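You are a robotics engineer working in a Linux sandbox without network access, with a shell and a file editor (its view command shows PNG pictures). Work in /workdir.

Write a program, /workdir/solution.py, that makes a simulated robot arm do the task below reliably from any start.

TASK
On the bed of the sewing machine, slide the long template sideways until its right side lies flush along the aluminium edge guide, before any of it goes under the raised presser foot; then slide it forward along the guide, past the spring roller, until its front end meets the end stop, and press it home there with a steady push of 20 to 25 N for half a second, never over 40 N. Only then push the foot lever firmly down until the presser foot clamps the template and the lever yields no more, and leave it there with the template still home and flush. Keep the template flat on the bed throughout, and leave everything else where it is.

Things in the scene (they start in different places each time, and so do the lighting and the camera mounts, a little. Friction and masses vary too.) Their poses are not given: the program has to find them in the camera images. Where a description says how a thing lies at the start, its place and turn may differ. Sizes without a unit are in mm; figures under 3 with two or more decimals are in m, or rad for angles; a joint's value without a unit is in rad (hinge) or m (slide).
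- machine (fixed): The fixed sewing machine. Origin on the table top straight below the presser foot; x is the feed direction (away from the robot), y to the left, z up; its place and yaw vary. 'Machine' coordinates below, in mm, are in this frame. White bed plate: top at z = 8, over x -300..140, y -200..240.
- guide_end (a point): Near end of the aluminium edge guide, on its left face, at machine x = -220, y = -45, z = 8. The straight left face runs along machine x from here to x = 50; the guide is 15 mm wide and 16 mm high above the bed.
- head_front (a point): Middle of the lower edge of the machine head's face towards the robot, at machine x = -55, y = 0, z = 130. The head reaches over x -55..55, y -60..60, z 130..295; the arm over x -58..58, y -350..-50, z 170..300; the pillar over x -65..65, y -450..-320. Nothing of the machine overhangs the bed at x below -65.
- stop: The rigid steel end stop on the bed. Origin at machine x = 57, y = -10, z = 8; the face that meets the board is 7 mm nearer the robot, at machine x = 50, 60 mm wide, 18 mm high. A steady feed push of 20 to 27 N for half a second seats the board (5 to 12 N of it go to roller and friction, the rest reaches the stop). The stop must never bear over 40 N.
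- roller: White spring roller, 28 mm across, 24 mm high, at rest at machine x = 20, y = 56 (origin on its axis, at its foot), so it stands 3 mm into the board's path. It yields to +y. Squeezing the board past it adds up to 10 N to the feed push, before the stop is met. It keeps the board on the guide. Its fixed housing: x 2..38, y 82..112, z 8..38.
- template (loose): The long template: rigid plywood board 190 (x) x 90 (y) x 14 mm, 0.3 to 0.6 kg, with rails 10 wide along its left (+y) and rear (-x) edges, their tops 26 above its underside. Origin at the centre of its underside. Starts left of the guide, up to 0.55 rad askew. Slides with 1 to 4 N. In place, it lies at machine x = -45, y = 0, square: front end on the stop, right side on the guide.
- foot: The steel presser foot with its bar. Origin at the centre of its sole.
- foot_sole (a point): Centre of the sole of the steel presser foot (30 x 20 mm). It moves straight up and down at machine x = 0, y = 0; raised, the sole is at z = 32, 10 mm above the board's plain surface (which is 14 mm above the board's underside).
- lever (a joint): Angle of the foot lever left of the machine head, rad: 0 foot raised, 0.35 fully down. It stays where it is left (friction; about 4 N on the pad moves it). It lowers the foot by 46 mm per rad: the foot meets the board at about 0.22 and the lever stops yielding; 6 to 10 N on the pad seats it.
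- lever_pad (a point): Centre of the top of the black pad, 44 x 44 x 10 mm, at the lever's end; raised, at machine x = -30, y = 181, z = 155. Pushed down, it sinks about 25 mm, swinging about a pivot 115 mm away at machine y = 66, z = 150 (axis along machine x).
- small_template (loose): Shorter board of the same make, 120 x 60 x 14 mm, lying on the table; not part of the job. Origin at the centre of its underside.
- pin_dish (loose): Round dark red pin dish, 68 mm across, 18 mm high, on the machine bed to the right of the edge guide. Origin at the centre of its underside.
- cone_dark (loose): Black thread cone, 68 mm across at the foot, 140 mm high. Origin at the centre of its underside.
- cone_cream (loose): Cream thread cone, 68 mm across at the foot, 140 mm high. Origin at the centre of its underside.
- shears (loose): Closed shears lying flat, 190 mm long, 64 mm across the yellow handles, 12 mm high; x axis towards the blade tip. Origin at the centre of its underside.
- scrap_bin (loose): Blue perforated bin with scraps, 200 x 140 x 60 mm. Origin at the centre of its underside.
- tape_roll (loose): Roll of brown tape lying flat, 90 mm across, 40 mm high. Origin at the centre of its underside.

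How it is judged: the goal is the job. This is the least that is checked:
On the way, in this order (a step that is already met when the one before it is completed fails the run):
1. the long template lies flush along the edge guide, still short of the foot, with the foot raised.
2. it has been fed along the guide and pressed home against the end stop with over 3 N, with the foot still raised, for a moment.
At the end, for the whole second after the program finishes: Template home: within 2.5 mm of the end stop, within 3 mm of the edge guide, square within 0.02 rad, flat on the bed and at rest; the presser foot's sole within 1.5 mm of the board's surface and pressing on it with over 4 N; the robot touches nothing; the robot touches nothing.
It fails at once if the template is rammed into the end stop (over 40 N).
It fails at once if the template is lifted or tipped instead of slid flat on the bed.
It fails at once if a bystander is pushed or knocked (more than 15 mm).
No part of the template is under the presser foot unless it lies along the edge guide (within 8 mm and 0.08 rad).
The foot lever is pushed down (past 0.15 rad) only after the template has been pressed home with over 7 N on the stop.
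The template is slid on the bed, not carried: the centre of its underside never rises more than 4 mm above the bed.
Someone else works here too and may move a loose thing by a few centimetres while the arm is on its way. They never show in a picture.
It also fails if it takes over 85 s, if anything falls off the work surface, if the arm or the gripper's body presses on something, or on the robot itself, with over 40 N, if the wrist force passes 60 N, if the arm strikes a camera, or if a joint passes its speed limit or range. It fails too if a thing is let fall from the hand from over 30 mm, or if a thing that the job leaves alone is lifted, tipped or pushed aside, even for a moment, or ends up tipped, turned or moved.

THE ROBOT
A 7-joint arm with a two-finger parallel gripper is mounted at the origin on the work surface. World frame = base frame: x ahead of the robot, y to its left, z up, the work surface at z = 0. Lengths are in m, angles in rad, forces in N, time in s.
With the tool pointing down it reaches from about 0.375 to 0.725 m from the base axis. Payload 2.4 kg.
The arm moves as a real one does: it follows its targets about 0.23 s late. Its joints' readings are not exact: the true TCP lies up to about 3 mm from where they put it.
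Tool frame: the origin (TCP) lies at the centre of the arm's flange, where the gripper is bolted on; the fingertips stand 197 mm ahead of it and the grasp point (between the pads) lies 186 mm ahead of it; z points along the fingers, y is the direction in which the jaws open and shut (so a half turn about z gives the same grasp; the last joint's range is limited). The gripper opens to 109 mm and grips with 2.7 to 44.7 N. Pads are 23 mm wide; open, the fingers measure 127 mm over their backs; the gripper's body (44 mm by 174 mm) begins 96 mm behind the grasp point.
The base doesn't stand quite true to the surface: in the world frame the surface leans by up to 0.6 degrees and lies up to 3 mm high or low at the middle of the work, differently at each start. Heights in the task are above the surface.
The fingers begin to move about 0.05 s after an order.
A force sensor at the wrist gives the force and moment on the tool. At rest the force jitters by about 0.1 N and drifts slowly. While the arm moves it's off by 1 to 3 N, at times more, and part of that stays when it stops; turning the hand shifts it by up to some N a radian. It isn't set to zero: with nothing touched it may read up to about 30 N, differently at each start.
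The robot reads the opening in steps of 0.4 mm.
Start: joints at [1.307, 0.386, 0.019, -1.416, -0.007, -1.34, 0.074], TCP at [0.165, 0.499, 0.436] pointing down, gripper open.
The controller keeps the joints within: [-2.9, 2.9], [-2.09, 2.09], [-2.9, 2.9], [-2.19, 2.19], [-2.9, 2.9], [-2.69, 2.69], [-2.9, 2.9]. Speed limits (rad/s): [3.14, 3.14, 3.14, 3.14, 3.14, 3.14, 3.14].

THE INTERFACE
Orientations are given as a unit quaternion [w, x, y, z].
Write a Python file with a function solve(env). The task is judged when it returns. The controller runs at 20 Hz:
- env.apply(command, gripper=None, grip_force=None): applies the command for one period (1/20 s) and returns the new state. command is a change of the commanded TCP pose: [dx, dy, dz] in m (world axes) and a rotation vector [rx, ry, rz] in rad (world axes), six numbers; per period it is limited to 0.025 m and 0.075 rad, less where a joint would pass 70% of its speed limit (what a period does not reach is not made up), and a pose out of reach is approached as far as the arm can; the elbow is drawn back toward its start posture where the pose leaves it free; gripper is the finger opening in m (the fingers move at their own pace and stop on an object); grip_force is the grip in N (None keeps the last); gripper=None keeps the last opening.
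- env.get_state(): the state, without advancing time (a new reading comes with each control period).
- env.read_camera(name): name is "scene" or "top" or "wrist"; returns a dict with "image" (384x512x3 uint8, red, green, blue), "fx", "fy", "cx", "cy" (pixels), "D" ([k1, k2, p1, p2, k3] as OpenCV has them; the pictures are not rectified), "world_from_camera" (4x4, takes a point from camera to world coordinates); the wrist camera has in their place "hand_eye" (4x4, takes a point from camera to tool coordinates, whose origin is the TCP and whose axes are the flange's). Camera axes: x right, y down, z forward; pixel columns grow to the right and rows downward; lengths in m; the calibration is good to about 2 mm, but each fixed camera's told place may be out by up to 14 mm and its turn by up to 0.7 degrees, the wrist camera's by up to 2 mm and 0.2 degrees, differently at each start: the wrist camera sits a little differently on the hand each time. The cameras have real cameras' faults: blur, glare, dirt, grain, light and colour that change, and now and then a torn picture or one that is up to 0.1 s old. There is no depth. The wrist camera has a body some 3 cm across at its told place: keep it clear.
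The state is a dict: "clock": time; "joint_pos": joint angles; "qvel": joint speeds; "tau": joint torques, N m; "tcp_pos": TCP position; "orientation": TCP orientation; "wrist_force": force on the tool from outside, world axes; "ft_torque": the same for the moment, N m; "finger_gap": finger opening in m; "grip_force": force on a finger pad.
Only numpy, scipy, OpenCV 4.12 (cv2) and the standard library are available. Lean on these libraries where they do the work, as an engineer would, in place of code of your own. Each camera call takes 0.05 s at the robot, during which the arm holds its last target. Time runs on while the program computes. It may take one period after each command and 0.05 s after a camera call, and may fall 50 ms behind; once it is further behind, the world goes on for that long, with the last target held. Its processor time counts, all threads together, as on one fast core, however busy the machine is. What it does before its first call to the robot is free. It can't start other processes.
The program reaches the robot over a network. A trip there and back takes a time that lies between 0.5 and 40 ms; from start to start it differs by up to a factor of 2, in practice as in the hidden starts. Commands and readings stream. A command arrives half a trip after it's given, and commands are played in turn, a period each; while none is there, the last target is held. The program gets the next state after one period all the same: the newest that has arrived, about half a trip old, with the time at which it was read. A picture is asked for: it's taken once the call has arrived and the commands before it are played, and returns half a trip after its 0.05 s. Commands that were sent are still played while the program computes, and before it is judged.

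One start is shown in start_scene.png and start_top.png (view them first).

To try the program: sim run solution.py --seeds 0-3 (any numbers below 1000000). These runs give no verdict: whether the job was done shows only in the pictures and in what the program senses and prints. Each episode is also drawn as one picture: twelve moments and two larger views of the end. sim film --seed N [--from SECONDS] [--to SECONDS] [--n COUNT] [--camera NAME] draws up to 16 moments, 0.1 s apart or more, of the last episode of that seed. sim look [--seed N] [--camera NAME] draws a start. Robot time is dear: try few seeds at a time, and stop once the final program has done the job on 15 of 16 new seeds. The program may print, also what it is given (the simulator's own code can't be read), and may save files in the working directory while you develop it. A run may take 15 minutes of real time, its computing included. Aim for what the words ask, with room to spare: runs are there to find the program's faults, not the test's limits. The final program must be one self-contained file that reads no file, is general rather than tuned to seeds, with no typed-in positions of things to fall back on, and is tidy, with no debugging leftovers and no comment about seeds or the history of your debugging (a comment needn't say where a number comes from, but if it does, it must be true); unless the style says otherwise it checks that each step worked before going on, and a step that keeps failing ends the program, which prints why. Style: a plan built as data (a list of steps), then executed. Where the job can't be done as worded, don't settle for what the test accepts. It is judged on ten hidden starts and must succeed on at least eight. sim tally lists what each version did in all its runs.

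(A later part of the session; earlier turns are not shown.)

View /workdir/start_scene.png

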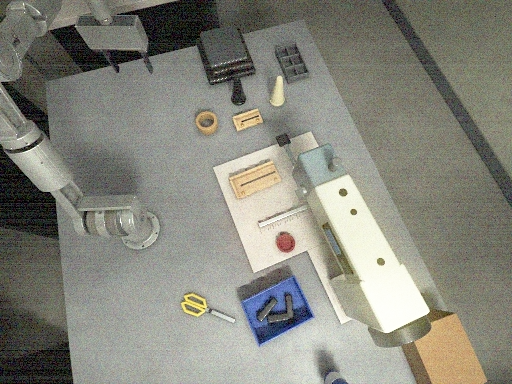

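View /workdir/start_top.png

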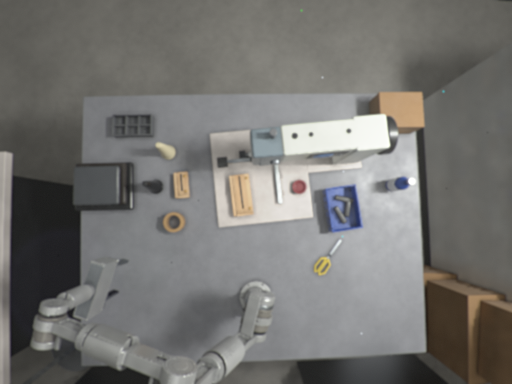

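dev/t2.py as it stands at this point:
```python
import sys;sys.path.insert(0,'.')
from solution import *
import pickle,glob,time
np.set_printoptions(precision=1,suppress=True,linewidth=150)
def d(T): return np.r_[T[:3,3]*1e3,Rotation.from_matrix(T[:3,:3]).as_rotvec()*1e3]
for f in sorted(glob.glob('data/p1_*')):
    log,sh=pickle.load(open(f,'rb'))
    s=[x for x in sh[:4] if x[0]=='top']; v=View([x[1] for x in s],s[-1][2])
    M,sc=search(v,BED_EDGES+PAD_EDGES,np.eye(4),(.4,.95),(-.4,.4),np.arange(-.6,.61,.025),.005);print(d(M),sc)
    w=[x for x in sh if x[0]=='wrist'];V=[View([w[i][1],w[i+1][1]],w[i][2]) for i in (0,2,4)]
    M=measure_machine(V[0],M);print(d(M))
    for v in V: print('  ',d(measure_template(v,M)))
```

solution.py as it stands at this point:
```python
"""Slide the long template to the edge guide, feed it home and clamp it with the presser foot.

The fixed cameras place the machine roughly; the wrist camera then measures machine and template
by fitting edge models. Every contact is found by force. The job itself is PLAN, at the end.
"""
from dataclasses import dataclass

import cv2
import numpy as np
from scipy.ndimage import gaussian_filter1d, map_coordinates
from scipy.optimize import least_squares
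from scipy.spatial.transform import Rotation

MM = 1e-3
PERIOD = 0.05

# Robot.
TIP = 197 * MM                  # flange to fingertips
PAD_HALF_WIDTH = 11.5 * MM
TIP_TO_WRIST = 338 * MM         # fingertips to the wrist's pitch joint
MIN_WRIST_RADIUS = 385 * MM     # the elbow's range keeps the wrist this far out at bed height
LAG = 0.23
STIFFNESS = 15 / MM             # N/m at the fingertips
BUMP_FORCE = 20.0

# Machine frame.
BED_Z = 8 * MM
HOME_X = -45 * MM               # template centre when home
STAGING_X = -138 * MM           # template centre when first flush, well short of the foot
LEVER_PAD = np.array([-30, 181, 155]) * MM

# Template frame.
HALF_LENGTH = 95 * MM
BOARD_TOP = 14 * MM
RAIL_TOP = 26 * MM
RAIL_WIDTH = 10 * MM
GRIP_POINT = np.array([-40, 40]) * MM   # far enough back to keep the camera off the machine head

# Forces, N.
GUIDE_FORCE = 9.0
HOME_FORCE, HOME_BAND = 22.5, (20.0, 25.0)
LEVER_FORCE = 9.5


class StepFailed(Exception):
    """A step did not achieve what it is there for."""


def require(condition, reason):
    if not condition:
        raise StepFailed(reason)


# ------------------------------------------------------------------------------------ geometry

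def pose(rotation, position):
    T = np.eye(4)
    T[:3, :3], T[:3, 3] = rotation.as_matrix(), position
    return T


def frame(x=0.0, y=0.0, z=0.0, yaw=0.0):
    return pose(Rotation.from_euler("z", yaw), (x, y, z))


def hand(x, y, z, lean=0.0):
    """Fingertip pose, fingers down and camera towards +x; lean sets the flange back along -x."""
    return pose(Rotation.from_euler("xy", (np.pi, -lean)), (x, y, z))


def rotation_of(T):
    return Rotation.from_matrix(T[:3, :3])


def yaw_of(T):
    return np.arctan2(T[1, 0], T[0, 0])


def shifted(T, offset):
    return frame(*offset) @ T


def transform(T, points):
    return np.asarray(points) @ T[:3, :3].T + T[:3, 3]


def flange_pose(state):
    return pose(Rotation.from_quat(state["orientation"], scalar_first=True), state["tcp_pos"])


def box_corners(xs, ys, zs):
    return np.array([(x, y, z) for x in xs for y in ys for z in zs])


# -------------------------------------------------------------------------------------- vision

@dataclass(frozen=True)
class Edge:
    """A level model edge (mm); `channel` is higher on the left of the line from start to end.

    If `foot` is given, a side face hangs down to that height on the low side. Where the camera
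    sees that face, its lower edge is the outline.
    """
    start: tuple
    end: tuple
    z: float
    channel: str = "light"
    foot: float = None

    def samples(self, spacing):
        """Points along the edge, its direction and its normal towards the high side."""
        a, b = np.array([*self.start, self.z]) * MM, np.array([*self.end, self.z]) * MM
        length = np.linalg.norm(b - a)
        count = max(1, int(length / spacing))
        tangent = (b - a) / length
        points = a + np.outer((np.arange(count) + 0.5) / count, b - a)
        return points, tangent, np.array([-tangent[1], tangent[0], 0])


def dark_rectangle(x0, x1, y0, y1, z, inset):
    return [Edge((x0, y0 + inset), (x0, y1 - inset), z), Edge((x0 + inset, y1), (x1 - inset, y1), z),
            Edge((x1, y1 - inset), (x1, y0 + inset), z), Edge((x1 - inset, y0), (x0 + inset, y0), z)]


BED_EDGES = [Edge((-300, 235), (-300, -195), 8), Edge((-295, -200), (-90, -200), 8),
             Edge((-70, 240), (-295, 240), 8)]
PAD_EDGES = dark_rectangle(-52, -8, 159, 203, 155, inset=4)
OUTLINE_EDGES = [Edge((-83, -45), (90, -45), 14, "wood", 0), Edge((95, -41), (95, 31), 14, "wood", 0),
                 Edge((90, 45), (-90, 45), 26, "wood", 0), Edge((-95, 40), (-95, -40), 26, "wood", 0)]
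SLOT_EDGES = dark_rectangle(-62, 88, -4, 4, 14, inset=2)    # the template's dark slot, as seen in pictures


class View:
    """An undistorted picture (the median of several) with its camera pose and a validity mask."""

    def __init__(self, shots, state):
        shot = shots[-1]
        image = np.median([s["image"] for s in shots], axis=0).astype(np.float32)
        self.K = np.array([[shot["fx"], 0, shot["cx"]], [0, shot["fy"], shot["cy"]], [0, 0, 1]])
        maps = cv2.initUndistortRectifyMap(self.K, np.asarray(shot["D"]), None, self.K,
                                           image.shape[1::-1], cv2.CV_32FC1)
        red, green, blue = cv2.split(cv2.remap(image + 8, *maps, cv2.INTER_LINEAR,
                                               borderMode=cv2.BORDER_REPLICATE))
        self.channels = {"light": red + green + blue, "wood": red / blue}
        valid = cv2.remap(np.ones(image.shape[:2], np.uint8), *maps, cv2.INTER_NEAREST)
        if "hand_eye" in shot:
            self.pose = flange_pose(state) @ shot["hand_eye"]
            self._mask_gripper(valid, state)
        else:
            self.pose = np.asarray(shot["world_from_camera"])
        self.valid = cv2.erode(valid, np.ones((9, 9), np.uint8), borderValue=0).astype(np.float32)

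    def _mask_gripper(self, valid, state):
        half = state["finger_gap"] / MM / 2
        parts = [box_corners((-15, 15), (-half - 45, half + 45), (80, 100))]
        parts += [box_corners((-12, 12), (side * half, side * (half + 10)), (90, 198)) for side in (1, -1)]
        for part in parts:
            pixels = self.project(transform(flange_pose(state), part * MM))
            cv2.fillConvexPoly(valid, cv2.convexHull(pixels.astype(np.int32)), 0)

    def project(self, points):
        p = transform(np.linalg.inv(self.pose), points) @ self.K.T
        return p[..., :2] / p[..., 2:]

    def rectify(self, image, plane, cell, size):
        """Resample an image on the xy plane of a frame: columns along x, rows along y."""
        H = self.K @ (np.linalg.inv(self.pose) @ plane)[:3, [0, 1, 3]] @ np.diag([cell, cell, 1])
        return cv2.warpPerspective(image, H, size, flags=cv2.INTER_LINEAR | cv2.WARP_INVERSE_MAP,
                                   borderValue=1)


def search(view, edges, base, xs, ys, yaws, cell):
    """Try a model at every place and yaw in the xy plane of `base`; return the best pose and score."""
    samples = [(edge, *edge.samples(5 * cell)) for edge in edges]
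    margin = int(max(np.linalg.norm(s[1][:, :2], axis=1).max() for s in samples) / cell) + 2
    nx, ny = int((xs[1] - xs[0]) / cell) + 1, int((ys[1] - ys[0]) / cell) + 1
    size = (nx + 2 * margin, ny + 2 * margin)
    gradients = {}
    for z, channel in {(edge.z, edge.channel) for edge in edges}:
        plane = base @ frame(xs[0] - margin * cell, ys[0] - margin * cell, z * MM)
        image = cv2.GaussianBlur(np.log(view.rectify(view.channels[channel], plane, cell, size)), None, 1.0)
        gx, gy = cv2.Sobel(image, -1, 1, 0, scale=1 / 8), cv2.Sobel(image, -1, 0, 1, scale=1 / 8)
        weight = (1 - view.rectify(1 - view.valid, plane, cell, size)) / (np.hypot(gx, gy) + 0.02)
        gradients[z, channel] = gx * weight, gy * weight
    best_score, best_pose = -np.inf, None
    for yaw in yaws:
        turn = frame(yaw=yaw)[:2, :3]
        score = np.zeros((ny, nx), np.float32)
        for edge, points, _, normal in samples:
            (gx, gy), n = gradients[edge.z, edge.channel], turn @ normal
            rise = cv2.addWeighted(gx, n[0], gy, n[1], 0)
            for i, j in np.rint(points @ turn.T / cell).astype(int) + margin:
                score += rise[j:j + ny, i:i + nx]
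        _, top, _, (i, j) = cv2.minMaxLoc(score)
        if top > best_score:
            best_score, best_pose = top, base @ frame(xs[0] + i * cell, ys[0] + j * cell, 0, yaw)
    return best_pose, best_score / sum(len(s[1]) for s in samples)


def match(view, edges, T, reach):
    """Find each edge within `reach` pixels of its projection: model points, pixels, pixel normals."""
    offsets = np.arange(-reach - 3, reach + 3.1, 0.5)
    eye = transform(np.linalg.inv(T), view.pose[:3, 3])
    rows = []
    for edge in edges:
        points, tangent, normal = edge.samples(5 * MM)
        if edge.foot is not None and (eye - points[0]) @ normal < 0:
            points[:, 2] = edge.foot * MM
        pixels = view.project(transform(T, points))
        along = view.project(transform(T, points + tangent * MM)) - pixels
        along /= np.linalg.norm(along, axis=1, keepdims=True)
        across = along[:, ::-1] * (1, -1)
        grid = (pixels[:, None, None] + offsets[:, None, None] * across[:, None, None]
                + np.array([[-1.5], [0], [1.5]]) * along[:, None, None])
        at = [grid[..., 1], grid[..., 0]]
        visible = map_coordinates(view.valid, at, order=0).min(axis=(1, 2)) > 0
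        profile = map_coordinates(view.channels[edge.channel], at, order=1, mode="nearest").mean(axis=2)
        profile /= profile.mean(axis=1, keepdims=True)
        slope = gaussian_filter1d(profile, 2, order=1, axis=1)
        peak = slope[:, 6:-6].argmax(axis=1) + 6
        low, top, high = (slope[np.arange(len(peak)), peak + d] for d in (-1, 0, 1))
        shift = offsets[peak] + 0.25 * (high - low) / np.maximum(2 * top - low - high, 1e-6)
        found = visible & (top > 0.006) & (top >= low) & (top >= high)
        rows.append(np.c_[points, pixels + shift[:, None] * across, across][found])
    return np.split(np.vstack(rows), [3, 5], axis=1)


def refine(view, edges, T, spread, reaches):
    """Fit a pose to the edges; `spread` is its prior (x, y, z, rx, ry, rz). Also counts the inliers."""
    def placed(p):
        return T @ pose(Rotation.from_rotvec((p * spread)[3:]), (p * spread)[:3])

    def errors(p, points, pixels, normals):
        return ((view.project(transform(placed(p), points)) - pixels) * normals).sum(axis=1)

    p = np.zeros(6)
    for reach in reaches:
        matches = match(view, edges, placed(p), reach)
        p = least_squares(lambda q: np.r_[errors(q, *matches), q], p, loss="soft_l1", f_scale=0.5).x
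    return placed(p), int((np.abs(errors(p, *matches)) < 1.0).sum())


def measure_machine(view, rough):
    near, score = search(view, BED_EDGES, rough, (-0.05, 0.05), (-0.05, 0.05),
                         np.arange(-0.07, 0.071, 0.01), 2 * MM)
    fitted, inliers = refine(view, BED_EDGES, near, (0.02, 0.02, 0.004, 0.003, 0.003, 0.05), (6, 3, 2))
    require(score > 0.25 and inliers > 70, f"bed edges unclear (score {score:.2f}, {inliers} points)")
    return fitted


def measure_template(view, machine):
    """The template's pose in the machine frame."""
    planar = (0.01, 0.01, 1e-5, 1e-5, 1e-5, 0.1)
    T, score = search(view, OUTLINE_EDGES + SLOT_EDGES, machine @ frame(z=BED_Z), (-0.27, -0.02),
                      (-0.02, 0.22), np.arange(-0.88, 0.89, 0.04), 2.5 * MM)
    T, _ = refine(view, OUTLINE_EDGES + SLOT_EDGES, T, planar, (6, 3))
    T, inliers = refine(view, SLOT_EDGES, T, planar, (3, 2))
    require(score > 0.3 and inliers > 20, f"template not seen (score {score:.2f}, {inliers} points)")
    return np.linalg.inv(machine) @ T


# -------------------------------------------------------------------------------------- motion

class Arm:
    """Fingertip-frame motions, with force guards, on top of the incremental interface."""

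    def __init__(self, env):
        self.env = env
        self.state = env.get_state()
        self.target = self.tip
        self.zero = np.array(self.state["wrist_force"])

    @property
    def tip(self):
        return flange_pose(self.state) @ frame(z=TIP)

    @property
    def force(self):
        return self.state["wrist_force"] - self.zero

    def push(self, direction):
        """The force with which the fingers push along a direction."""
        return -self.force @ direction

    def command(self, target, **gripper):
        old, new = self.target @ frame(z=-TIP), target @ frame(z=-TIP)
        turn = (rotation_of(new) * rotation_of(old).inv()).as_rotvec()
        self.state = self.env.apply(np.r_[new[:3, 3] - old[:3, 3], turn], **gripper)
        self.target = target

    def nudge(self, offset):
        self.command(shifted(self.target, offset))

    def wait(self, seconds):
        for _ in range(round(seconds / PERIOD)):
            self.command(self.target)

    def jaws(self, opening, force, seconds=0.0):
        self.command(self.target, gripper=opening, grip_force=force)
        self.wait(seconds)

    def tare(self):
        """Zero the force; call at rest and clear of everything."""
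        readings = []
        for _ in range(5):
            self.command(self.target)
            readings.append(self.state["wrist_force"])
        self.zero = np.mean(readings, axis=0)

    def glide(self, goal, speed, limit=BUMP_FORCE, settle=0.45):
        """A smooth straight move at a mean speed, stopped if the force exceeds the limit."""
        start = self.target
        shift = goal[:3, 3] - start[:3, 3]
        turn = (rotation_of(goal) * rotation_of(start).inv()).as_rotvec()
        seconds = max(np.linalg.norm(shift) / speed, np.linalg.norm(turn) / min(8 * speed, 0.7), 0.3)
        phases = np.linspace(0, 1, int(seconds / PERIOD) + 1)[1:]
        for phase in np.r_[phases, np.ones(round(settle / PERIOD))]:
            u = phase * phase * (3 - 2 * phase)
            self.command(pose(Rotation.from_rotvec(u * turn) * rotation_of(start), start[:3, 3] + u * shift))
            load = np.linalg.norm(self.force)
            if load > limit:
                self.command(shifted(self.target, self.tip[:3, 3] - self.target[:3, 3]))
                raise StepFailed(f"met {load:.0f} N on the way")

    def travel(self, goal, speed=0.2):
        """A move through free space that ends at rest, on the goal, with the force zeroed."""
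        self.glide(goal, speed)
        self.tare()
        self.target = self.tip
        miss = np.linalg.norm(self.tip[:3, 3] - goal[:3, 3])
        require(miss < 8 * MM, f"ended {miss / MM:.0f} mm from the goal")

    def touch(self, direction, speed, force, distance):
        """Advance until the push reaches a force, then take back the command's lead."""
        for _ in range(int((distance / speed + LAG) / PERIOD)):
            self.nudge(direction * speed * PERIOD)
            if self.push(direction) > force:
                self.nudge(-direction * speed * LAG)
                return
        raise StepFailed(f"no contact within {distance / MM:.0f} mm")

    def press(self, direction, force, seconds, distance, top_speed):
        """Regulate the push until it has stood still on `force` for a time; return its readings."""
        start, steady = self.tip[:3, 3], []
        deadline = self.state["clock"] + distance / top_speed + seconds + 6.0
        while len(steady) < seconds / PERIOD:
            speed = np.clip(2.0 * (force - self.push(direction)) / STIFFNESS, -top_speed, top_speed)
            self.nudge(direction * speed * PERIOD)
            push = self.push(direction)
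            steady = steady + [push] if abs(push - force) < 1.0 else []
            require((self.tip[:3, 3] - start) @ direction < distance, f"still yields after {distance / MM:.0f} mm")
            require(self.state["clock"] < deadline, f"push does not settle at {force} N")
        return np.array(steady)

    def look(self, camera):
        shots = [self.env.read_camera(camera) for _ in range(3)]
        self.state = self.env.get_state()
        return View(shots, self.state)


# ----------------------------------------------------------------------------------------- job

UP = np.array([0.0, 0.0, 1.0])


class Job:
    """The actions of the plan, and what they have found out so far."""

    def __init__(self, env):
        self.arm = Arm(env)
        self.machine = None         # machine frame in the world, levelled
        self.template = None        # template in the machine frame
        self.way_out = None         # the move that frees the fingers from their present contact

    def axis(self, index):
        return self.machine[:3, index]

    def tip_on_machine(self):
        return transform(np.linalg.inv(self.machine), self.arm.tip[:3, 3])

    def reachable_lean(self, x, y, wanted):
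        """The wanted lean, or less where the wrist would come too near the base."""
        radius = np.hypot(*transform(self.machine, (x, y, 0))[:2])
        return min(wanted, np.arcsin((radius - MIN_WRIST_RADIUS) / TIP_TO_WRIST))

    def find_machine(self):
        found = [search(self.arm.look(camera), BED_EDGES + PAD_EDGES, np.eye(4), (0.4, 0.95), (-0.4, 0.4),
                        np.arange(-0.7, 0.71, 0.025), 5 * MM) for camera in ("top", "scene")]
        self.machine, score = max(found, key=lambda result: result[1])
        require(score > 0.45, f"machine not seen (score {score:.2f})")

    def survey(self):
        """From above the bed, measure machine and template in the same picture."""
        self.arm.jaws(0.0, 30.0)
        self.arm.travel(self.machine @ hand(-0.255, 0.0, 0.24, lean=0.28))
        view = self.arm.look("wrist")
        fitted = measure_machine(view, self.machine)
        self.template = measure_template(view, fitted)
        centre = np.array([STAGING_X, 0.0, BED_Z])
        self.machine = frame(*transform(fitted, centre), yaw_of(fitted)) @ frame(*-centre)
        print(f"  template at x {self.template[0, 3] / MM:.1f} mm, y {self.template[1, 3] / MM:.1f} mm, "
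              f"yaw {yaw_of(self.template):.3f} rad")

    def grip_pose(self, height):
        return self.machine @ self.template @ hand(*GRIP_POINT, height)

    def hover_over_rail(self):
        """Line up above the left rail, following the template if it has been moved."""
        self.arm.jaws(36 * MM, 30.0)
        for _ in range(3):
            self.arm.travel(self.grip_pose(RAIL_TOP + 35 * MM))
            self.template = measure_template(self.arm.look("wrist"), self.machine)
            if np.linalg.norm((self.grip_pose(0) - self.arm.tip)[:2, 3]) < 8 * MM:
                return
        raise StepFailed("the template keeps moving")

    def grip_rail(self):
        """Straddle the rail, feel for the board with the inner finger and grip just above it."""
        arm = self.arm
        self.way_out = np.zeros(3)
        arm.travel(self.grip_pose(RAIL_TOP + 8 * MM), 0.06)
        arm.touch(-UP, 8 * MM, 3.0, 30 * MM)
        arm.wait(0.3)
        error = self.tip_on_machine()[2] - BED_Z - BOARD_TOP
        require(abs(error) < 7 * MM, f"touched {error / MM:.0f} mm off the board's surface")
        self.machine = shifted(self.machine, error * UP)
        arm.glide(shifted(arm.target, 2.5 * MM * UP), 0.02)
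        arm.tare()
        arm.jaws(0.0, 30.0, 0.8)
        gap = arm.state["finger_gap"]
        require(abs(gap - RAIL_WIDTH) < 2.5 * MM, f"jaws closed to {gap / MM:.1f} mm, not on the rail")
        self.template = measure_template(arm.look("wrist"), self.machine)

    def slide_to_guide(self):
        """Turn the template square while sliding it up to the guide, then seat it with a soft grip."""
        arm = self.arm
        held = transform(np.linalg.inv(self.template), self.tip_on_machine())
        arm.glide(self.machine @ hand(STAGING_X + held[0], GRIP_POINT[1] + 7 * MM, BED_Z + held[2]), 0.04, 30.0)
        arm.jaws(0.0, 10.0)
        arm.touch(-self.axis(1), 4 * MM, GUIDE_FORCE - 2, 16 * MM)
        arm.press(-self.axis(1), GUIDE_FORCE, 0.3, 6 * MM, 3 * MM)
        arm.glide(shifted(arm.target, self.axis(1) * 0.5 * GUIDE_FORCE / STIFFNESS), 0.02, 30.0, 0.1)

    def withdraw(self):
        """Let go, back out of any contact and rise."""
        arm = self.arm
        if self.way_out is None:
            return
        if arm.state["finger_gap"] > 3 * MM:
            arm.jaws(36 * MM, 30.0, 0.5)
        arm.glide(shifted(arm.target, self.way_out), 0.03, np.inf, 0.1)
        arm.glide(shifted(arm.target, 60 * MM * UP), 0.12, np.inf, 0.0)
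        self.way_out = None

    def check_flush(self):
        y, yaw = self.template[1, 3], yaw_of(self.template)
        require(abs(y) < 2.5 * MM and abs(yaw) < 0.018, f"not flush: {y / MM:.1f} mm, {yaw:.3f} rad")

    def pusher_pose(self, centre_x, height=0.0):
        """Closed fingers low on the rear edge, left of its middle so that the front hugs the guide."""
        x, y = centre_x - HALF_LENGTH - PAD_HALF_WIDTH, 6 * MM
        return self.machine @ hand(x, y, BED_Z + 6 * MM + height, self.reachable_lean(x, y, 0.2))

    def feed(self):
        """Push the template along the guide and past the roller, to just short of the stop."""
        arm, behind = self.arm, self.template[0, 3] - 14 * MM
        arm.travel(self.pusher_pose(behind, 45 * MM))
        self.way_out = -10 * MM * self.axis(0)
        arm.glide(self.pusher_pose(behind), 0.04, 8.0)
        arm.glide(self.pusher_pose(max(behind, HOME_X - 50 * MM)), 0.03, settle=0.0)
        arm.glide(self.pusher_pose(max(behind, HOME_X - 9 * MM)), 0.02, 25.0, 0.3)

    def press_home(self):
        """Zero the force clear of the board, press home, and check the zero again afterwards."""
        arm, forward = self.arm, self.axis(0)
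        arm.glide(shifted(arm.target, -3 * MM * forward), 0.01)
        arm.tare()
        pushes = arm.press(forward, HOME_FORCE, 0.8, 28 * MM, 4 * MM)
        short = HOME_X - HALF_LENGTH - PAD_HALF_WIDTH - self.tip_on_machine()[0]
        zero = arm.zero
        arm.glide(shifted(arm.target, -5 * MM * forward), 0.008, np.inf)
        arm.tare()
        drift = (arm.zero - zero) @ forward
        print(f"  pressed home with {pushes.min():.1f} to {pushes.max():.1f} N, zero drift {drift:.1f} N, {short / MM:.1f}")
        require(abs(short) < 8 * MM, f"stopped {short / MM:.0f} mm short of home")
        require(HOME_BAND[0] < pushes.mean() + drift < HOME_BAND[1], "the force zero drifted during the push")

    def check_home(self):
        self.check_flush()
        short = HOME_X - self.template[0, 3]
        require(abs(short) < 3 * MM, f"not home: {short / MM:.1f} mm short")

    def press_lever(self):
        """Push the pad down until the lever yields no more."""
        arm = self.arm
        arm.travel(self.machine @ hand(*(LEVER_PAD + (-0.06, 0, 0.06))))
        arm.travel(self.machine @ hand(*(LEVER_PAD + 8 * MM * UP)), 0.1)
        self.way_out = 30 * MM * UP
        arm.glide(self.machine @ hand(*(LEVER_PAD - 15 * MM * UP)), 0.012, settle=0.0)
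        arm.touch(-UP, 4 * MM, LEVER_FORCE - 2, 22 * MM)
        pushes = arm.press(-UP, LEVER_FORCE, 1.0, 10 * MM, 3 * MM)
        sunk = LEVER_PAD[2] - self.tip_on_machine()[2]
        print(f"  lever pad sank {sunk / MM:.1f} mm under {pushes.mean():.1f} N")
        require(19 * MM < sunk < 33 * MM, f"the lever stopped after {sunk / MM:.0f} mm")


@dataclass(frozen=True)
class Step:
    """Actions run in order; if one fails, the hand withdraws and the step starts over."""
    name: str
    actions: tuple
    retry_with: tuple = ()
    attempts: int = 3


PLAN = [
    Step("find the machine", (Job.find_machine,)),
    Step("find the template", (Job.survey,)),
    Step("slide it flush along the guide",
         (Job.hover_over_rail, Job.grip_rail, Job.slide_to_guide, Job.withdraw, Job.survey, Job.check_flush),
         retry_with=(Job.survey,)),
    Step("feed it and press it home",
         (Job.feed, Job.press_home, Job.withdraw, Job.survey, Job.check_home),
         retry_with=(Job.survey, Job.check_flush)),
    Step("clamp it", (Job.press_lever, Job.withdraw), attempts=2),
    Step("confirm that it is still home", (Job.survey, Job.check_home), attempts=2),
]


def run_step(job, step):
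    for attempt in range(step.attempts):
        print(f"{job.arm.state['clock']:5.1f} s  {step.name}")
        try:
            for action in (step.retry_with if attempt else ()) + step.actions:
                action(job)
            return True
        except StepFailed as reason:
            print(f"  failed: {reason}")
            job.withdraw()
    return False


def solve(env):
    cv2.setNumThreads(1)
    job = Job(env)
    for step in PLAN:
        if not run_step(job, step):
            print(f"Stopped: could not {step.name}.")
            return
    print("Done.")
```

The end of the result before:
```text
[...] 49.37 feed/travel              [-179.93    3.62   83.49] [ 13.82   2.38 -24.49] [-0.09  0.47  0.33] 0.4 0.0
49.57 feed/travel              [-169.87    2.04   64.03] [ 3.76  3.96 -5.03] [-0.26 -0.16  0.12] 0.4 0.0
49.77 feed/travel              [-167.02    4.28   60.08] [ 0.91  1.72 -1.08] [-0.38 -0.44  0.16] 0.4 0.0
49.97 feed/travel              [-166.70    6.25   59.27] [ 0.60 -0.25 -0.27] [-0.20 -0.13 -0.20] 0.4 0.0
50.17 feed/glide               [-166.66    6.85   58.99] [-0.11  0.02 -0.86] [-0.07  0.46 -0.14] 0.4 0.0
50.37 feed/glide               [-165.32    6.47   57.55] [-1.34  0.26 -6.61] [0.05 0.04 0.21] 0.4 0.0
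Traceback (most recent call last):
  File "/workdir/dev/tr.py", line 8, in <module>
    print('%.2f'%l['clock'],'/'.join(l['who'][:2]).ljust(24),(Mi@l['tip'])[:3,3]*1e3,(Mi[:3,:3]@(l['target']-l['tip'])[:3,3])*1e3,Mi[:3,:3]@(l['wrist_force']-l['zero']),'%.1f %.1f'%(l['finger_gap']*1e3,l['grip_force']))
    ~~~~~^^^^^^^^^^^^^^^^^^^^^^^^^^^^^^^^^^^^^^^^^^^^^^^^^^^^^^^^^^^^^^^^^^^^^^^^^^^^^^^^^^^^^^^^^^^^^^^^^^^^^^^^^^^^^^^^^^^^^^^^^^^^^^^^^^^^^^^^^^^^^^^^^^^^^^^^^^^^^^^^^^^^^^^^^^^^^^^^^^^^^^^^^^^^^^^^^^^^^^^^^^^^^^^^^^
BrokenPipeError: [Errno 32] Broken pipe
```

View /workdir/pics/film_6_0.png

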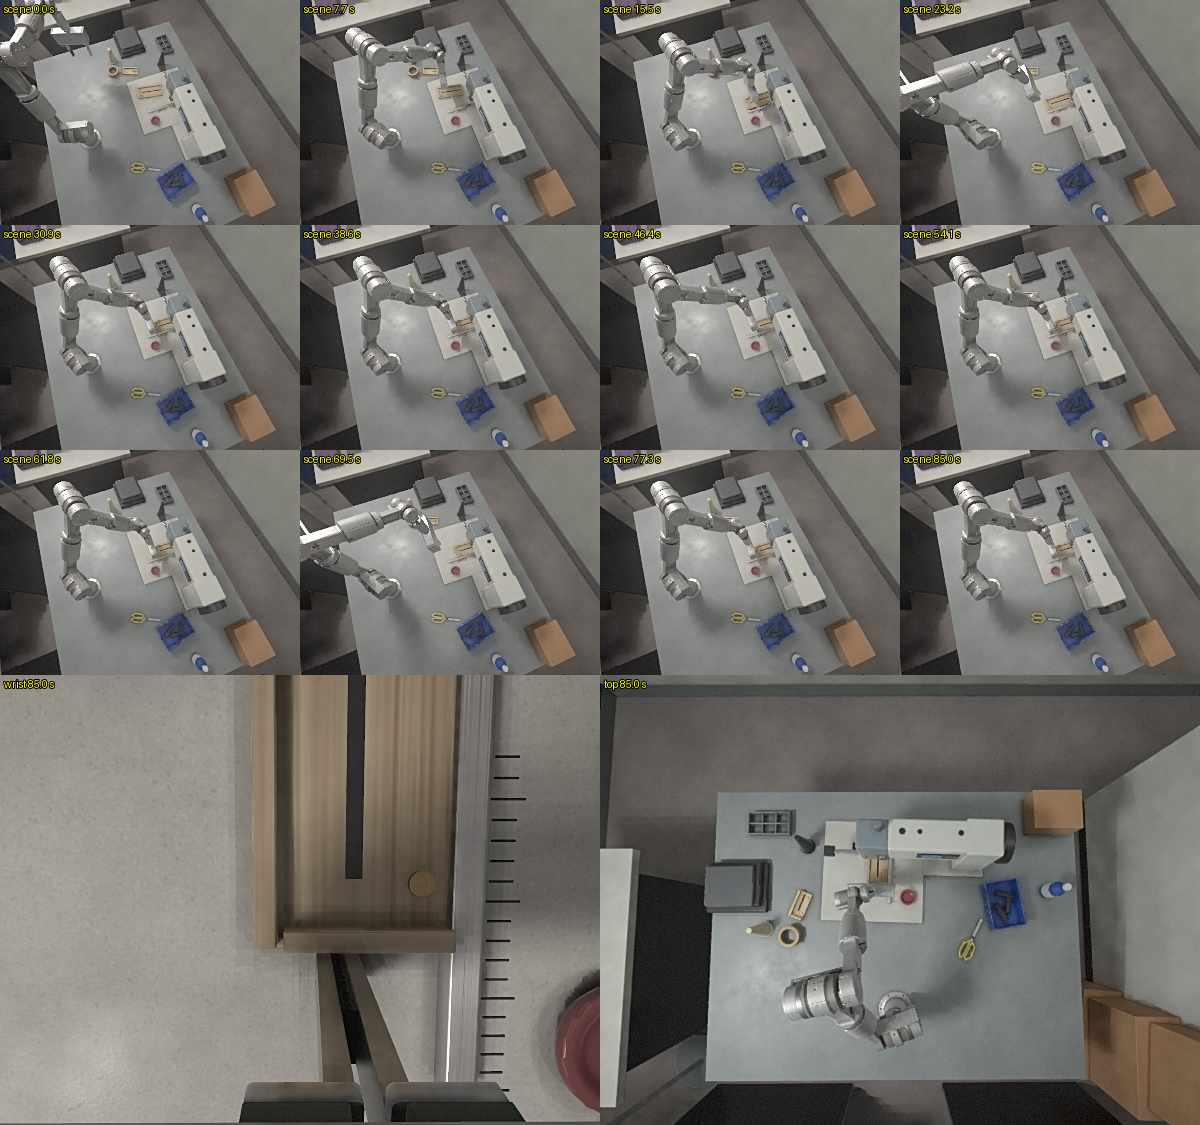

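```bash
cd /workdir; cat > dev/t3.py <<'E'
import sys;sys.path.insert(0,'.')
from solution import *
import solution as S
import pickle,glob,time
np.set_printoptions(precision=1,suppress=True,linewidth=150)
def d(T): return np.r_[T[:3,3]*1e3,Rotation.from_matrix(T[:3,:3]).as_rotvec()*1e3]
ims=[]
for f in sys.argv[1:]:
    log,sh=pickle.load(open(f,'rb'));print(f)
    w=[x for x in sh if x[0]=='wrist']
    for i in range(0,len(w),3):
        _,r,st,who,M=w[i+2];v=View([x[1] for x in w[i:i+3]],st)
        im=cv2.undistort(r['image'],v.K,r['D'])[...,::-1].astype(float)
        im=np.clip(im*(.7+.3*v.valid[...,None])*130/np.median(im),0,255).astype(np.uint8).copy()
        try:
            if who[0]=='survey': M=measure_machine(v,M)
            B=measure_template(v,M);print(who[0],d(M),d(B))
            for E,T in ((OUTLINE_EDGES+SLOT_EDGES,M@B),(BED_EDGES+[Edge((-220,-45),(0,-45),24),Edge((-220,-60),(0,-60),24)],M)):
                for e in E:
                    for q in v.project(transform(T,e.samples(.008)[0])): 
                        if 0<q[0]<511 and 0<q[1]<383: im[int(q[1]+.5),int(q[0]+.5)]=(0,255,0)
        except StepFailed as e: print(who[0],e)
        ims.append(im)
while len(ims)%3: ims.append(ims[0]*0)
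cv2.imwrite('m.png',np.vstack([np.hstack(ims[i:i+3]) for i in range(0,len(ims),3)]))
E
python3 dev/t3.py data/r_*
```

View /workdir/m.png

```text
data/r_1799224196174.pkl
survey [669.8  77.6   5.    0.6  -1.6 -31.2] [-151.3  100.     8.    -0.    -0.  -179.9]
hover_over_rail [669.8  77.6   4.8   0.    0.  -31.2] [-155.    99.9    8.     0.     0.  -181.7]
grip_rail [669.8  77.6   5.3   0.    0.  -31.2] [-170.   102.6    8.     0.     0.  -184. ]
survey [670.   77.7   5.5   0.4  -2.5 -31.4] [-118.5   -1.7    8.     0.     0.    -0.4]
survey [669.9  77.2   5.2   0.4  -1.9 -31.9] [-45.6  -1.4   8.   -0.    0.   -5.8]
survey [670.   77.3   5.4   0.3  -2.  -31.9] [-45.6  -1.5   8.    0.    0.   -4.1]
```

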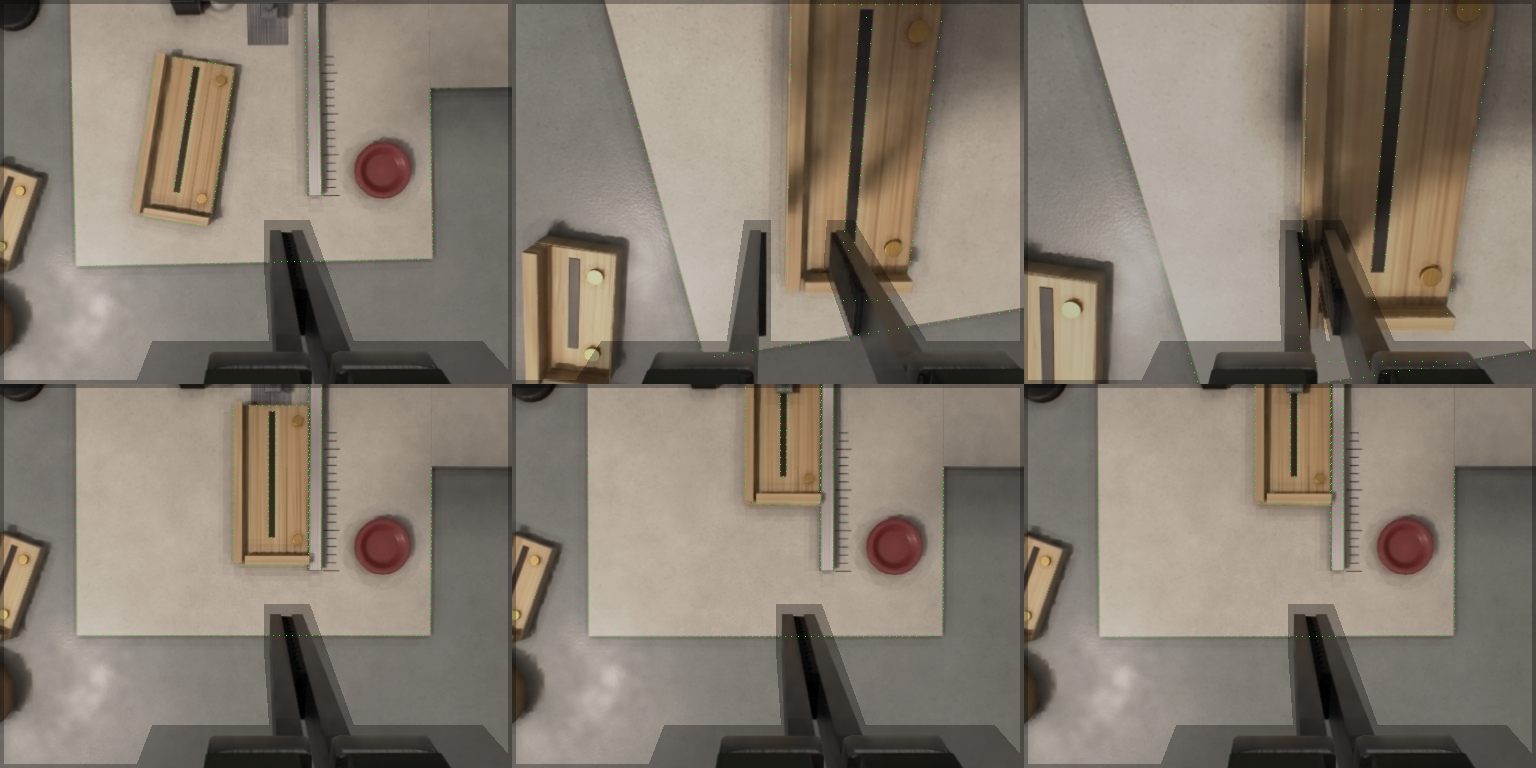

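```bash
cd /workdir; python3 - <<'E'
s=open('solution.py').read()
s=s.replace("count = max(1, int(length / spacing))","count = max(6, int(length / spacing))")
open('solution.py','w').write(s)
E
python3 dev/t3.py data/r_*; python3 dev/t2.py
cat > dev/t4.py <<'E'
import sys;sys.path.insert(0,'.')
from solution import *
import pickle,glob
from scipy.signal import find_peaks
np.set_printoptions(precision=1,suppress=True,linewidth=150)
def peaks(p,o):
    g=gaussian_filter1d(p,2,order=1);k,_=find_peaks(abs(g),height=abs(g).max()*.12)
    return ' '.join('%.1f(%+d)'%(o+i*.1,100*g[i]/abs(g).max()) for i in k)
out=[]
def go(v,M):
    B=M@measure_template(v,M);L=v.channels['light']
    a=v.rectify(L,B@frame(.0,-.052,.014),1e-4,(400,140)).mean(1);print(' right',peaks(a,-52))
    a=v.rectify(L,B@frame(.0,.03,.026),1e-4,(400,220)).mean(1);print(' left ',peaks(a,30))
    a=v.rectify(L,B@frame(.0,-.008,.014),1e-4,(400,160)).mean(1);print(' slot ',peaks(a,-8))
    a=v.rectify(L,B@frame(.082,-.002,.014),1e-4,(180,40)).mean(0);print(' front',peaks(a,82))
    a=v.rectify(L,B@frame(-.102,-.03,.026),1e-4,(220,200)).mean(0);print(' rear ',peaks(a,-102))
for f in sorted(glob.glob('data/p1_*')):
    log,sh=pickle.load(open(f,'rb'))
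    s=[x for x in sh[:4] if x[0]=='top']; v=View([x[1] for x in s],s[-1][2])
    M,sc=search(v,BED_EDGES+PAD_EDGES,np.eye(4),(.4,.95),(-.4,.4),np.arange(-.6,.61,.025),.005)
    w=[x for x in sh if x[0]=='wrist'];V=[View([w[i][1],w[i+1][1]],w[i][2]) for i in (0,2,4)]
    M=measure_machine(V[0],M);print(f)
    a=V[0].rectify(V[0].channels['light'],M@frame(-.2,-.066,.024),1e-4,(1000,300)).mean(1);print(' guide',peaks(a,-66))
    go(V[1],M)
E
python3 dev/t4.py
```

```text
data/r_1799224196174.pkl
survey [669.8  77.6   5.    0.6  -1.6 -31.2] [-151.3  100.     8.    -0.    -0.  -179.9]
hover_over_rail [669.8  77.6   4.8   0.    0.  -31.2] [-155.    99.9    8.     0.     0.  -181.7]
grip_rail [669.8  77.6   5.3   0.    0.  -31.2] [-151.2   99.1    8.     0.    -0.  -184.1]
survey [670.   77.7   5.5   0.4  -2.5 -31.4] [-118.6   -1.7    8.     0.    -0.    -0.4]
survey [669.9  77.2   5.2   0.4  -1.9 -31.9] [-92.7  -1.1   8.   -0.   -0.   -6.7]
survey [670.   77.3   5.4   0.3  -2.  -31.9] [-92.7  -1.2   8.   -0.   -0.   -6.7]
[ 650. -115.    0.    0.    0.  -25.] 0.8639941968415913
[ 637.9 -115.7    0.     0.5    0.2  -13.6]
   [-144.1  110.8    8.    -0.    -0.    -6. ]
   [-144.2  110.4    8.    -0.    -0.    -6.6]
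   [-142.2  112.6    8.    -0.     0.    -5.6]
[680.  75.   0.   0.   0. -50.] 0.8386695594118353
[670.4  77.2   5.9   0.6  -1.4 -30.4]
   [-151.7  100.4    8.    -0.    -0.  -180.4]
   [-151.5   99.7    8.    -0.     0.  -181.1]
   [-149.   101.3    8.    -0.     0.  -180.9]
[665. -20.   0.   0.   0. 100.] 0.8535799394574082
[674.1 -34.4   0.4   0.1   1.  109.6]
   [-157.7  104.4    8.    -0.    -0.   -99.7]
   [-157.9  104.     8.    -0.    -0.  -101.1]
   [-154.1  103.4    8.    -0.     0.  -100.4]
[640. -15.   0.   0.   0.  25.] 0.8163138272469503
[641.1  -3.8   0.8   1.5  -8.2  21.6]
   [-164.   104.8    8.    -0.    -0.  -375.8]
   [-164.   104.3    8.    -0.    -0.  -376.5]
   [-162.   104.4    8.    -0.     0.  -376.1]
data/p1_1799223737306.pkl
 guide -65.6(-18) -58.7(+36) -46.8(+100) -44.4(-98) -37.9(+37)
 right -51.6(-68) -48.7(-14) -43.8(+100) -40.0(-12) -38.4(+12)
 left  35.3(+100) 43.5(+15) 45.2(-32)
 slot  -3.7(-96) 3.7(+100)
 front 88.2(+100) 99.2(+13)
 rear  -92.7(+16) -84.1(-100) -81.2(+55)
data/p1_1799223737624.pkl
 guide -65.3(-12) -60.8(+100) -48.2(+12) -46.6(-73) -42.0(+16)
 right -51.5(-26) -48.5(+33) -44.5(+100)
 left  30.4(+13) 35.1(+100) 48.2(+13)
 slot  -4.0(-100) 3.8(+83)
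 front 88.1(+100) 95.2(-80) 99.4(+81)
 rear  -94.0(+14) -90.0(+25) -84.6(-100)
data/p1_1799223737673.pkl
 guide -65.4(-34) -59.4(+100) -46.2(-63) -40.6(+44)
 right -49.0(-78) -44.1(+100) -38.5(+19)
 left  30.4(-18) 35.2(+100) 38.0(+14) 44.1(-18)
 slot  -3.9(-81) 3.7(+100)
 front 88.2(+100) 95.1(-64) 99.6(+52)
 rear  -97.7(-24) -87.8(-15) -84.3(-100)
data/p1_1799223738373.pkl
 guide -65.5(-15) -59.7(+83) -48.5(+17) -45.7(-100) -42.0(+57) -39.1(+31)
 right -50.6(-21) -47.4(-20) -44.3(+100) -39.4(-48)
 left  30.4(-13) 32.6(+34) 35.3(+100) 39.6(+15) 42.2(-21) 51.3(+16)
 slot  -3.8(-100) 3.8(+99)
 front 88.0(+100) 98.0(+15)
 rear  -101.4(-19) -99.7(-18) -99.0(-18) -95.6(-18) -94.6(-18) -93.3(+18) -88.3(+20) -84.1(-100) -80.4(+17)
```

```bash
cd /workdir; python3 - <<'E'
s=open('solution.py').read()
def rep(a,b):
    global s
    assert s.count(a)==1,a
    s=s.replace(a,b)
def between(a,b,new):
    global s
    i=s.index(a);j=s.index(b,i)
    s=s[:i]+new+s[j:]
rep("STIFFNESS = 15 / MM             # N/m at the fingertips\n","STIFFNESS = np.array([2.7, 2.7, 20.0]) / MM     # N/m at the fingertips, along the tool's axes\nFORCE_GAIN = 2.0                # 1/s\n")
rep("LAG = 0.23\n","LAG = 0.23                      # s by which the arm trails its target\n")
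rep("LEVER_PAD =","OPEN_BED_X = -20 * MM           # beyond this, foot and head get in the camera's way\nGRIP_LIMIT_X = -178 * MM        # an upright hand beyond this brings its camera too near the head\nLEVER_PAD =")
rep("GRIP_POINT = np.array([-40, 40]) * MM   # far enough back to keep the camera off the machine head\n","RAIL_Y = 40 * MM                # middle of the left rail\n")
rep("GUIDE_FORCE = 9.0\n","BEARING_FORCE = 2.5             # keeps the gripped template down on the bed\nGUIDE_FORCE = 10.0\n")
between('''        valid = cv2.remap(np.ones''','''    def project(''','''        self.valid = cv2.remap(np.ones(image.shape[:2], np.float32), *maps, cv2.INTER_NEAREST)
        self.valid = cv2.erode(self.valid, np.ones((7, 7), np.uint8), borderValue=0)
        if "hand_eye" in shot:
            self.pose = flange_pose(state) @ shot["hand_eye"]
            half = state["finger_gap"] / MM / 2
            palm = box_corners((-17, 17), (-half - 45, half + 45), (80, 100))
            fingers = [box_corners((-14, 14), (side * (half - 2), side * (half + 12)), (90, 200))
                       for side in (1, -1)]
            for part in [palm] + fingers:
                self.mask(transform(flange_pose(state), part * MM))
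        else:
            self.pose = np.asarray(shot["world_from_camera"])

    def mask(self, points):
        """Leave out the part of the picture that the hull of some world points covers."""
        cv2.fillConvexPoly(self.valid, cv2.convexHull(self.project(points).astype(np.int32)), 0)

''')
rep('''        weight = (1 - view.rectify(1 - view.valid, plane, cell, size)) / (np.hypot(gx, gy) + 0.02)
        gradients[z, channel] = gx * weight, gy * weight
''','''        visible = 1 - view.rectify(1 - view.valid, plane, cell, size)
        weight = visible / (np.hypot(gx, gy) + 0.02)
        gradients[z, channel] = gx * weight, gy * weight, visible
''')
rep('''            (gx, gy), n = gradients[edge.z, edge.channel], turn @ normal
            rise = cv2.addWeighted(gx, n[0], gy, n[1], 0)
''','''            (gx, gy, visible), n = gradients[edge.z, edge.channel], turn @ normal
            rise = cv2.addWeighted(gx, n[0], gy, n[1], 0) - 0.3 * visible   # a missing edge counts against
''')
rep('''Also counts the inliers."""''','''

    Also returns how many fitting points fix the model's x, and how many its y.
    """''')
rep("ry, rz). \n","ry, rz).\n")
rep("model points, pixels, pixel normals.","model points and normals, pixels and normals.")
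rep('''        rows.append(np.c_[points, pixels + shift[:, None] * across, across][found])
    return np.split(np.vstack(rows), [3, 5], axis=1)''','''        normals = np.broadcast_to(normal, points.shape)
        rows.append(np.c_[points, normals, pixels + shift[:, None] * across, across][found])
    return np.split(np.vstack(rows), [3, 6, 8], axis=1)''')
between("    def errors(p, points","# -------------------------------------------------------------------------------------- motion",'''    def errors(p):
        return ((view.project(transform(placed(p), points)) - pixels) * across).sum(axis=1)

    p = np.zeros(6)
    for reach in reaches:
        points, normals, pixels, across = match(view, edges, placed(p), reach)
        p = least_squares(lambda q: np.r_[errors(q), q], p, loss="soft_l1", f_scale=0.5).x
    return placed(p), np.abs(normals[np.abs(errors(p)) < 1.0, :2]).sum(axis=0)


def measure_machine(view, rough):
    """The machine's pose in the world, from the edges of its bed."""
    near, _ = search(view, BED_EDGES, rough, (-0.05, 0.05), (-0.05, 0.05), np.arange(-0.07, 0.071, 0.01), 2 * MM)
    fitted, support = refine(view, BED_EDGES, near, (0.02, 0.02, 0.004, 0.003, 0.003, 0.05), (6, 3, 2))
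    require(support.min() >= 25, f"the bed's edges are unclear ({support} points)")
    return fitted


def measure_template(view, machine):
    """The template's pose in the machine frame: found by its outline, pinned down by its slot."""
    view.mask(transform(machine, box_corners((OPEN_BED_X, 0.1), (-0.2, 0.3), (BED_Z + BOARD_TOP,))))
    planar = (0.01, 0.01, 1e-5, 1e-5, 1e-5, 0.1)
    T, _ = search(view, OUTLINE_EDGES + SLOT_EDGES, machine @ frame(z=BED_Z), (-0.27, -0.02),
                  (-0.02, 0.24), np.arange(-0.88, 0.89, 0.04), 2.5 * MM)
    T, _ = refine(view, OUTLINE_EDGES + SLOT_EDGES, T, planar, (6, 3))
    T, support = refine(view, SLOT_EDGES, T, planar, (3, 2))
    require(support[0] >= 3 and support[1] >= 15, f"the template is unclear ({support} points)")
    return np.linalg.inv(machine) @ T


''')
rep("class Arm:","UP = np.array([0.0, 0.0, 1.0])\n\n\nclass Arm:")
rep("UP = np.array([0.0, 0.0, 1.0])\n\n\nclass Job","class Job")
between("    def glide(","    def travel(",'''    def relax(self):
        """Take the target back to where the fingertips are."""
        self.nudge(self.tip[:3, 3] - self.target[:3, 3])

    def comply(self, shortfall):
        """One period's move towards making up a shortfall in the push (a force in world axes)."""
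        axes = self.target[:3, :3]
        return FORCE_GAIN * PERIOD * axes @ (shortfall @ axes / STIFFNESS)

    def glide(self, goal, speed, limit=BUMP_FORCE, settle=0.45, bearing=None):
        """A smooth straight move at a mean speed, stopped if the force exceeds the limit.

        With `bearing`, the height gives way so that the fingers bear down with that force.
        """
        start, sag = self.target, np.zeros(3)
        shift = goal[:3, 3] - start[:3, 3]
        turn = (rotation_of(goal) * rotation_of(start).inv()).as_rotvec()
        seconds = max(np.linalg.norm(shift) / speed, np.linalg.norm(turn) / min(8 * speed, 0.7), 0.3)
        phases = np.linspace(0, 1, int(seconds / PERIOD) + 1)[1:]
        for phase in np.r_[phases, np.ones(round(settle / PERIOD))]:
            u = phase * phase * (3 - 2 * phase)
            if bearing:
                sag += self.comply(-UP * (bearing - self.push(-UP)))
            self.command(pose(Rotation.from_rotvec(u * turn) * rotation_of(start), start[:3, 3] + u * shift + sag))
            load = np.linalg.norm(self.force)
            if load > limit:
                self.relax()
                raise StepFailed(f"met {load:.0f} N on the way")

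''')
between("    def press(","    def look(",'''    def press(self, direction, force, seconds, distance, skew=np.zeros(3)):
        """Regulate the push until it has stayed within 1 N of `force` for a time; return its readings.

        The force across the direction is regulated too, to `skew` times the push.
        """
        start, steady = self.tip[:3, 3], []
        deadline = self.state["clock"] + seconds + 8.0
        while len(steady) < seconds / PERIOD:
            step = self.comply(direction * force + skew * self.push(direction) + self.force)
            self.nudge(step / max(1.0, np.linalg.norm(step) / (PRESS_SPEED * PERIOD)))
            push = self.push(direction)
            steady = steady + [push] if abs(push - force) < 1.0 else []
            require((self.tip[:3, 3] - start) @ direction < distance, f"still yields after {distance / MM:.0f} mm")
            require(self.state["clock"] < deadline, f"the push does not settle at {force} N")
        return np.array(steady)

    def ease(self, direction, skew=np.zeros(3)):
        """Take the load off a contact, so that the arm does not spring when it lets go."""
        for _ in range(round(3.0 / PERIOD)):
            if self.push(direction) < 2.0:
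                return
            self.nudge(self.comply(skew * self.push(direction) - direction + self.force))

''')
rep("BUMP_FORCE = 20.0\n","PRESS_SPEED = 8 * MM            # top speed under force control, per second\n")
rep("BEARING_FORCE =","BUMP_FORCE = 20.0\nBEARING_FORCE =")
rep("        self.way_out = None         #","        self.flush_y = None         # the template's y as measured when seated on the guide\n        self.way_out = None         #")
between("    def reachable_lean(","    def find_machine(",'''    def spare_reach(self, x, y):
        """How much nearer the base the wrist could come, from above a point of the machine."""
        return np.hypot(*transform(self.machine, (x, y, 0))[:2]) - MIN_WRIST_RADIUS

''')
rep('require(score > 0.45,','require(score > 0.25,')
between("    def grip_pose(","    def hover_over_rail",'''    def grip_pose(self, height):
        """Over the left rail: behind its middle, but no further back than the arm can reach."""
        along = GRIP_LIMIT_X - STAGING_X
        along -= min(0.0, self.spare_reach(*transform(self.template, (along, RAIL_Y, 0))[:2]))
        return self.machine @ self.template @ hand(along, RAIL_Y, height)

''')
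between("        arm.travel(self.grip_pose(RAIL_TOP + 8","        gap = arm","""        arm.glide(self.grip_pose(RAIL_TOP + 6 * MM), 0.05, 8.0, 0.0)
        arm.glide(self.grip_pose(BOARD_TOP + 6 * MM), 0.018, 6.0, 0.0)
        arm.touch(-UP, 6 * MM, 2.5, 14 * MM)
        error = self.tip_on_machine()[2] - BED_Z - BOARD_TOP
        require(abs(error) < 7 * MM, f"touched {error / MM:.0f} mm off the board's surface")
        self.machine = shifted(self.machine, error * UP)
        arm.glide(self.grip_pose(BOARD_TOP + 3 * MM), 0.02, settle=0.6)
        arm.tare()
        arm.jaws(0.0, 30.0, 0.45)
""")
between("        arm = self.arm\n        held =","    def withdraw",'''        arm, right = self.arm, -self.axis(1)
        along, _, height = transform(np.linalg.inv(self.template), self.tip_on_machine())
        beside_guide = hand(min(STAGING_X + along, GRIP_LIMIT_X), RAIL_Y + 5 * MM, BED_Z + height)
        arm.glide(self.machine @ beside_guide, 0.04, settle=0.1, bearing=BEARING_FORCE)
        arm.jaws(0.0, 12.0)
        arm.press(right, GUIDE_FORCE, 0.3, 16 * MM, skew=-0.3 * UP)
        arm.ease(right, skew=-0.3 * UP)

''')
rep("        if arm.state[\"finger_gap\"] > 3 * MM:\n            arm.jaws(36 * MM, 30.0, 0.5)\n        arm.glide(shifted(arm.target, self.way_out), 0.03, np.inf, 0.1)",
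"        arm.relax()\n        if arm.state[\"finger_gap\"] > 3 * MM:\n            arm.jaws(36 * MM, 30.0, 0.2)\n        arm.glide(shifted(arm.target, self.way_out), 0.03, np.inf, 0.1)")
between("    def check_flush","    def press_lever",'''    def check_flush(self):
        y, yaw = self.template[1, 3], yaw_of(self.template)
        require(abs(y) < 3 * MM and abs(yaw) < 0.015, f"not flush: {y / MM:.1f} mm, {yaw:.3f} rad")
        self.flush_y = y

    def pusher_pose(self, centre_x, y, height=0.0):
        """Closed fingers low on the rear edge, leaning back to keep the camera off the machine head."""
        x = centre_x - HALF_LENGTH - PAD_HALF_WIDTH
        lean = min(0.2, np.arcsin(self.spare_reach(x, y) / TIP_TO_WRIST))
        return self.machine @ hand(x, y, BED_Z + 6 * MM + height, lean)

    def feed(self):
        """Push the template along the guide and past the roller, to just short of the stop.

        Pushing left of the middle turns the front into the guide; edging right holds the rear on it.
        """
        arm, behind = self.arm, self.template[0, 3] - 14 * MM
        arm.travel(self.pusher_pose(behind, 8 * MM, 35 * MM))
        self.way_out = -8 * MM * self.axis(0)
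        arm.glide(self.pusher_pose(behind, 8 * MM), 0.04, 8.0, 0.1)
        arm.glide(self.pusher_pose(max(behind, HOME_X - 50 * MM), 7 * MM), 0.035, settle=0.0)
        arm.glide(self.pusher_pose(max(behind, HOME_X - 8 * MM), 6 * MM), 0.025, 25.0, 0.3)

    def press_home(self):
        """Zero the force clear of the board, press home, and check the zero again afterwards."""
        arm, forward = self.arm, self.axis(0)
        skew = -0.1 * self.axis(1) - 0.15 * UP      # a little into the guide and down on the bed
        arm.ease(forward)
        arm.glide(shifted(arm.target, -4 * MM * forward), 0.015, settle=0.6)
        arm.tare()
        pushes = arm.press(forward, HOME_FORCE, 0.8, 30 * MM, skew)
        short = HOME_X - HALF_LENGTH - PAD_HALF_WIDTH - self.tip_on_machine()[0]
        arm.ease(forward, skew)
        arm.glide(shifted(arm.target, -4 * MM * forward), 0.015, settle=0.6)
        zero = arm.zero
        arm.tare()
        drift = (arm.zero - zero) @ forward
        print(f"  pressed home with {pushes.min():.1f} to {pushes.max():.1f} N, zero drift {drift:.1f} N")
        require(abs(short) < 8 * MM, f"stopped {short / MM:.0f} mm short of home")
        require(HOME_BAND[0] < pushes.mean() + drift < HOME_BAND[1], "the force zero drifted during the push")

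    def check_home(self):
        short, gap, yaw = HOME_X - self.template[0, 3], self.template[1, 3] - self.flush_y, yaw_of(self.template)
        require(abs(short) < 2.5 * MM and abs(gap) < 2 * MM and abs(yaw) < 0.018,
                f"not home: {short / MM:.1f} mm short, {gap / MM:.1f} mm off the guide, {yaw:.3f} rad askew")

''')
rep("arm.press(-UP, LEVER_FORCE, 1.0, 10 * MM, 3 * MM)","arm.press(-UP, LEVER_FORCE, 1.0, 10 * MM)")
open('solution.py','w').write(s)
E
python3 dev/t3.py data/r_*; python3 dev/t2.py
```

```text
data/r_1799224196174.pkl
survey [669.8  77.6   5.    0.6  -1.6 -31.2] [-151.3  100.     8.    -0.    -0.  -179.9]
hover_over_rail the template is unclear ([ 0. 48.] points)
grip_rail [669.8  77.6   5.3   0.    0.  -31.2] [-151.2   99.1    8.     0.    -0.  -184.1]
survey [670.   77.7   5.5   0.4  -2.5 -31.4] [-118.6   -1.7    8.     0.    -0.    -0.4]
survey [669.9  77.2   5.2   0.4  -1.9 -31.9] [-45.6  -1.4   8.   -0.    0.   -5.4]
survey [670.   77.3   5.4   0.3  -2.  -31.9] [-45.6  -1.5   8.    0.   -0.   -3.4]
[ 650. -115.    0.    0.    0.  -25.] 0.5639940897623698
[ 637.9 -115.7   -0.     0.5    0.2  -13.6]
   [-144.1  110.8    8.    -0.    -0.    -6. ]
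   [-144.2  110.3    8.    -0.    -0.    -6.5]
   [-142.2  112.6    8.    -0.     0.    -5.6]
[680.  75.   0.   0.   0. -50.] 0.538669418870357
[670.4  77.2   5.9   0.6  -1.4 -30.4]
   [-151.7  100.4    8.    -0.    -0.  -180.3]
   [-151.5   99.7    8.    -0.     0.  -181.1]
   [-149.   101.3    8.    -0.     0.  -181.1]
[665. -20.   0.   0.   0. 100.] 0.5535797319914165
[674.1 -34.4   0.4   0.1   1.  109.6]
   [-157.7  104.4    8.    -0.    -0.   -99.7]
   [-157.9  104.     8.    -0.    -0.  -101.2]
   [-154.1  103.4    8.    -0.     0.  -100.4]
[640. -15.   0.   0.   0.  25.] 0.5163137201677289
[641.1  -3.8   0.8   1.5  -8.2  21.6]
   [-164.   104.8    8.    -0.    -0.  -375.8]
   [-164.   104.3    8.    -0.    -0.  -376.5]
   [-162.   104.4    8.    -0.     0.  -376.1]
```

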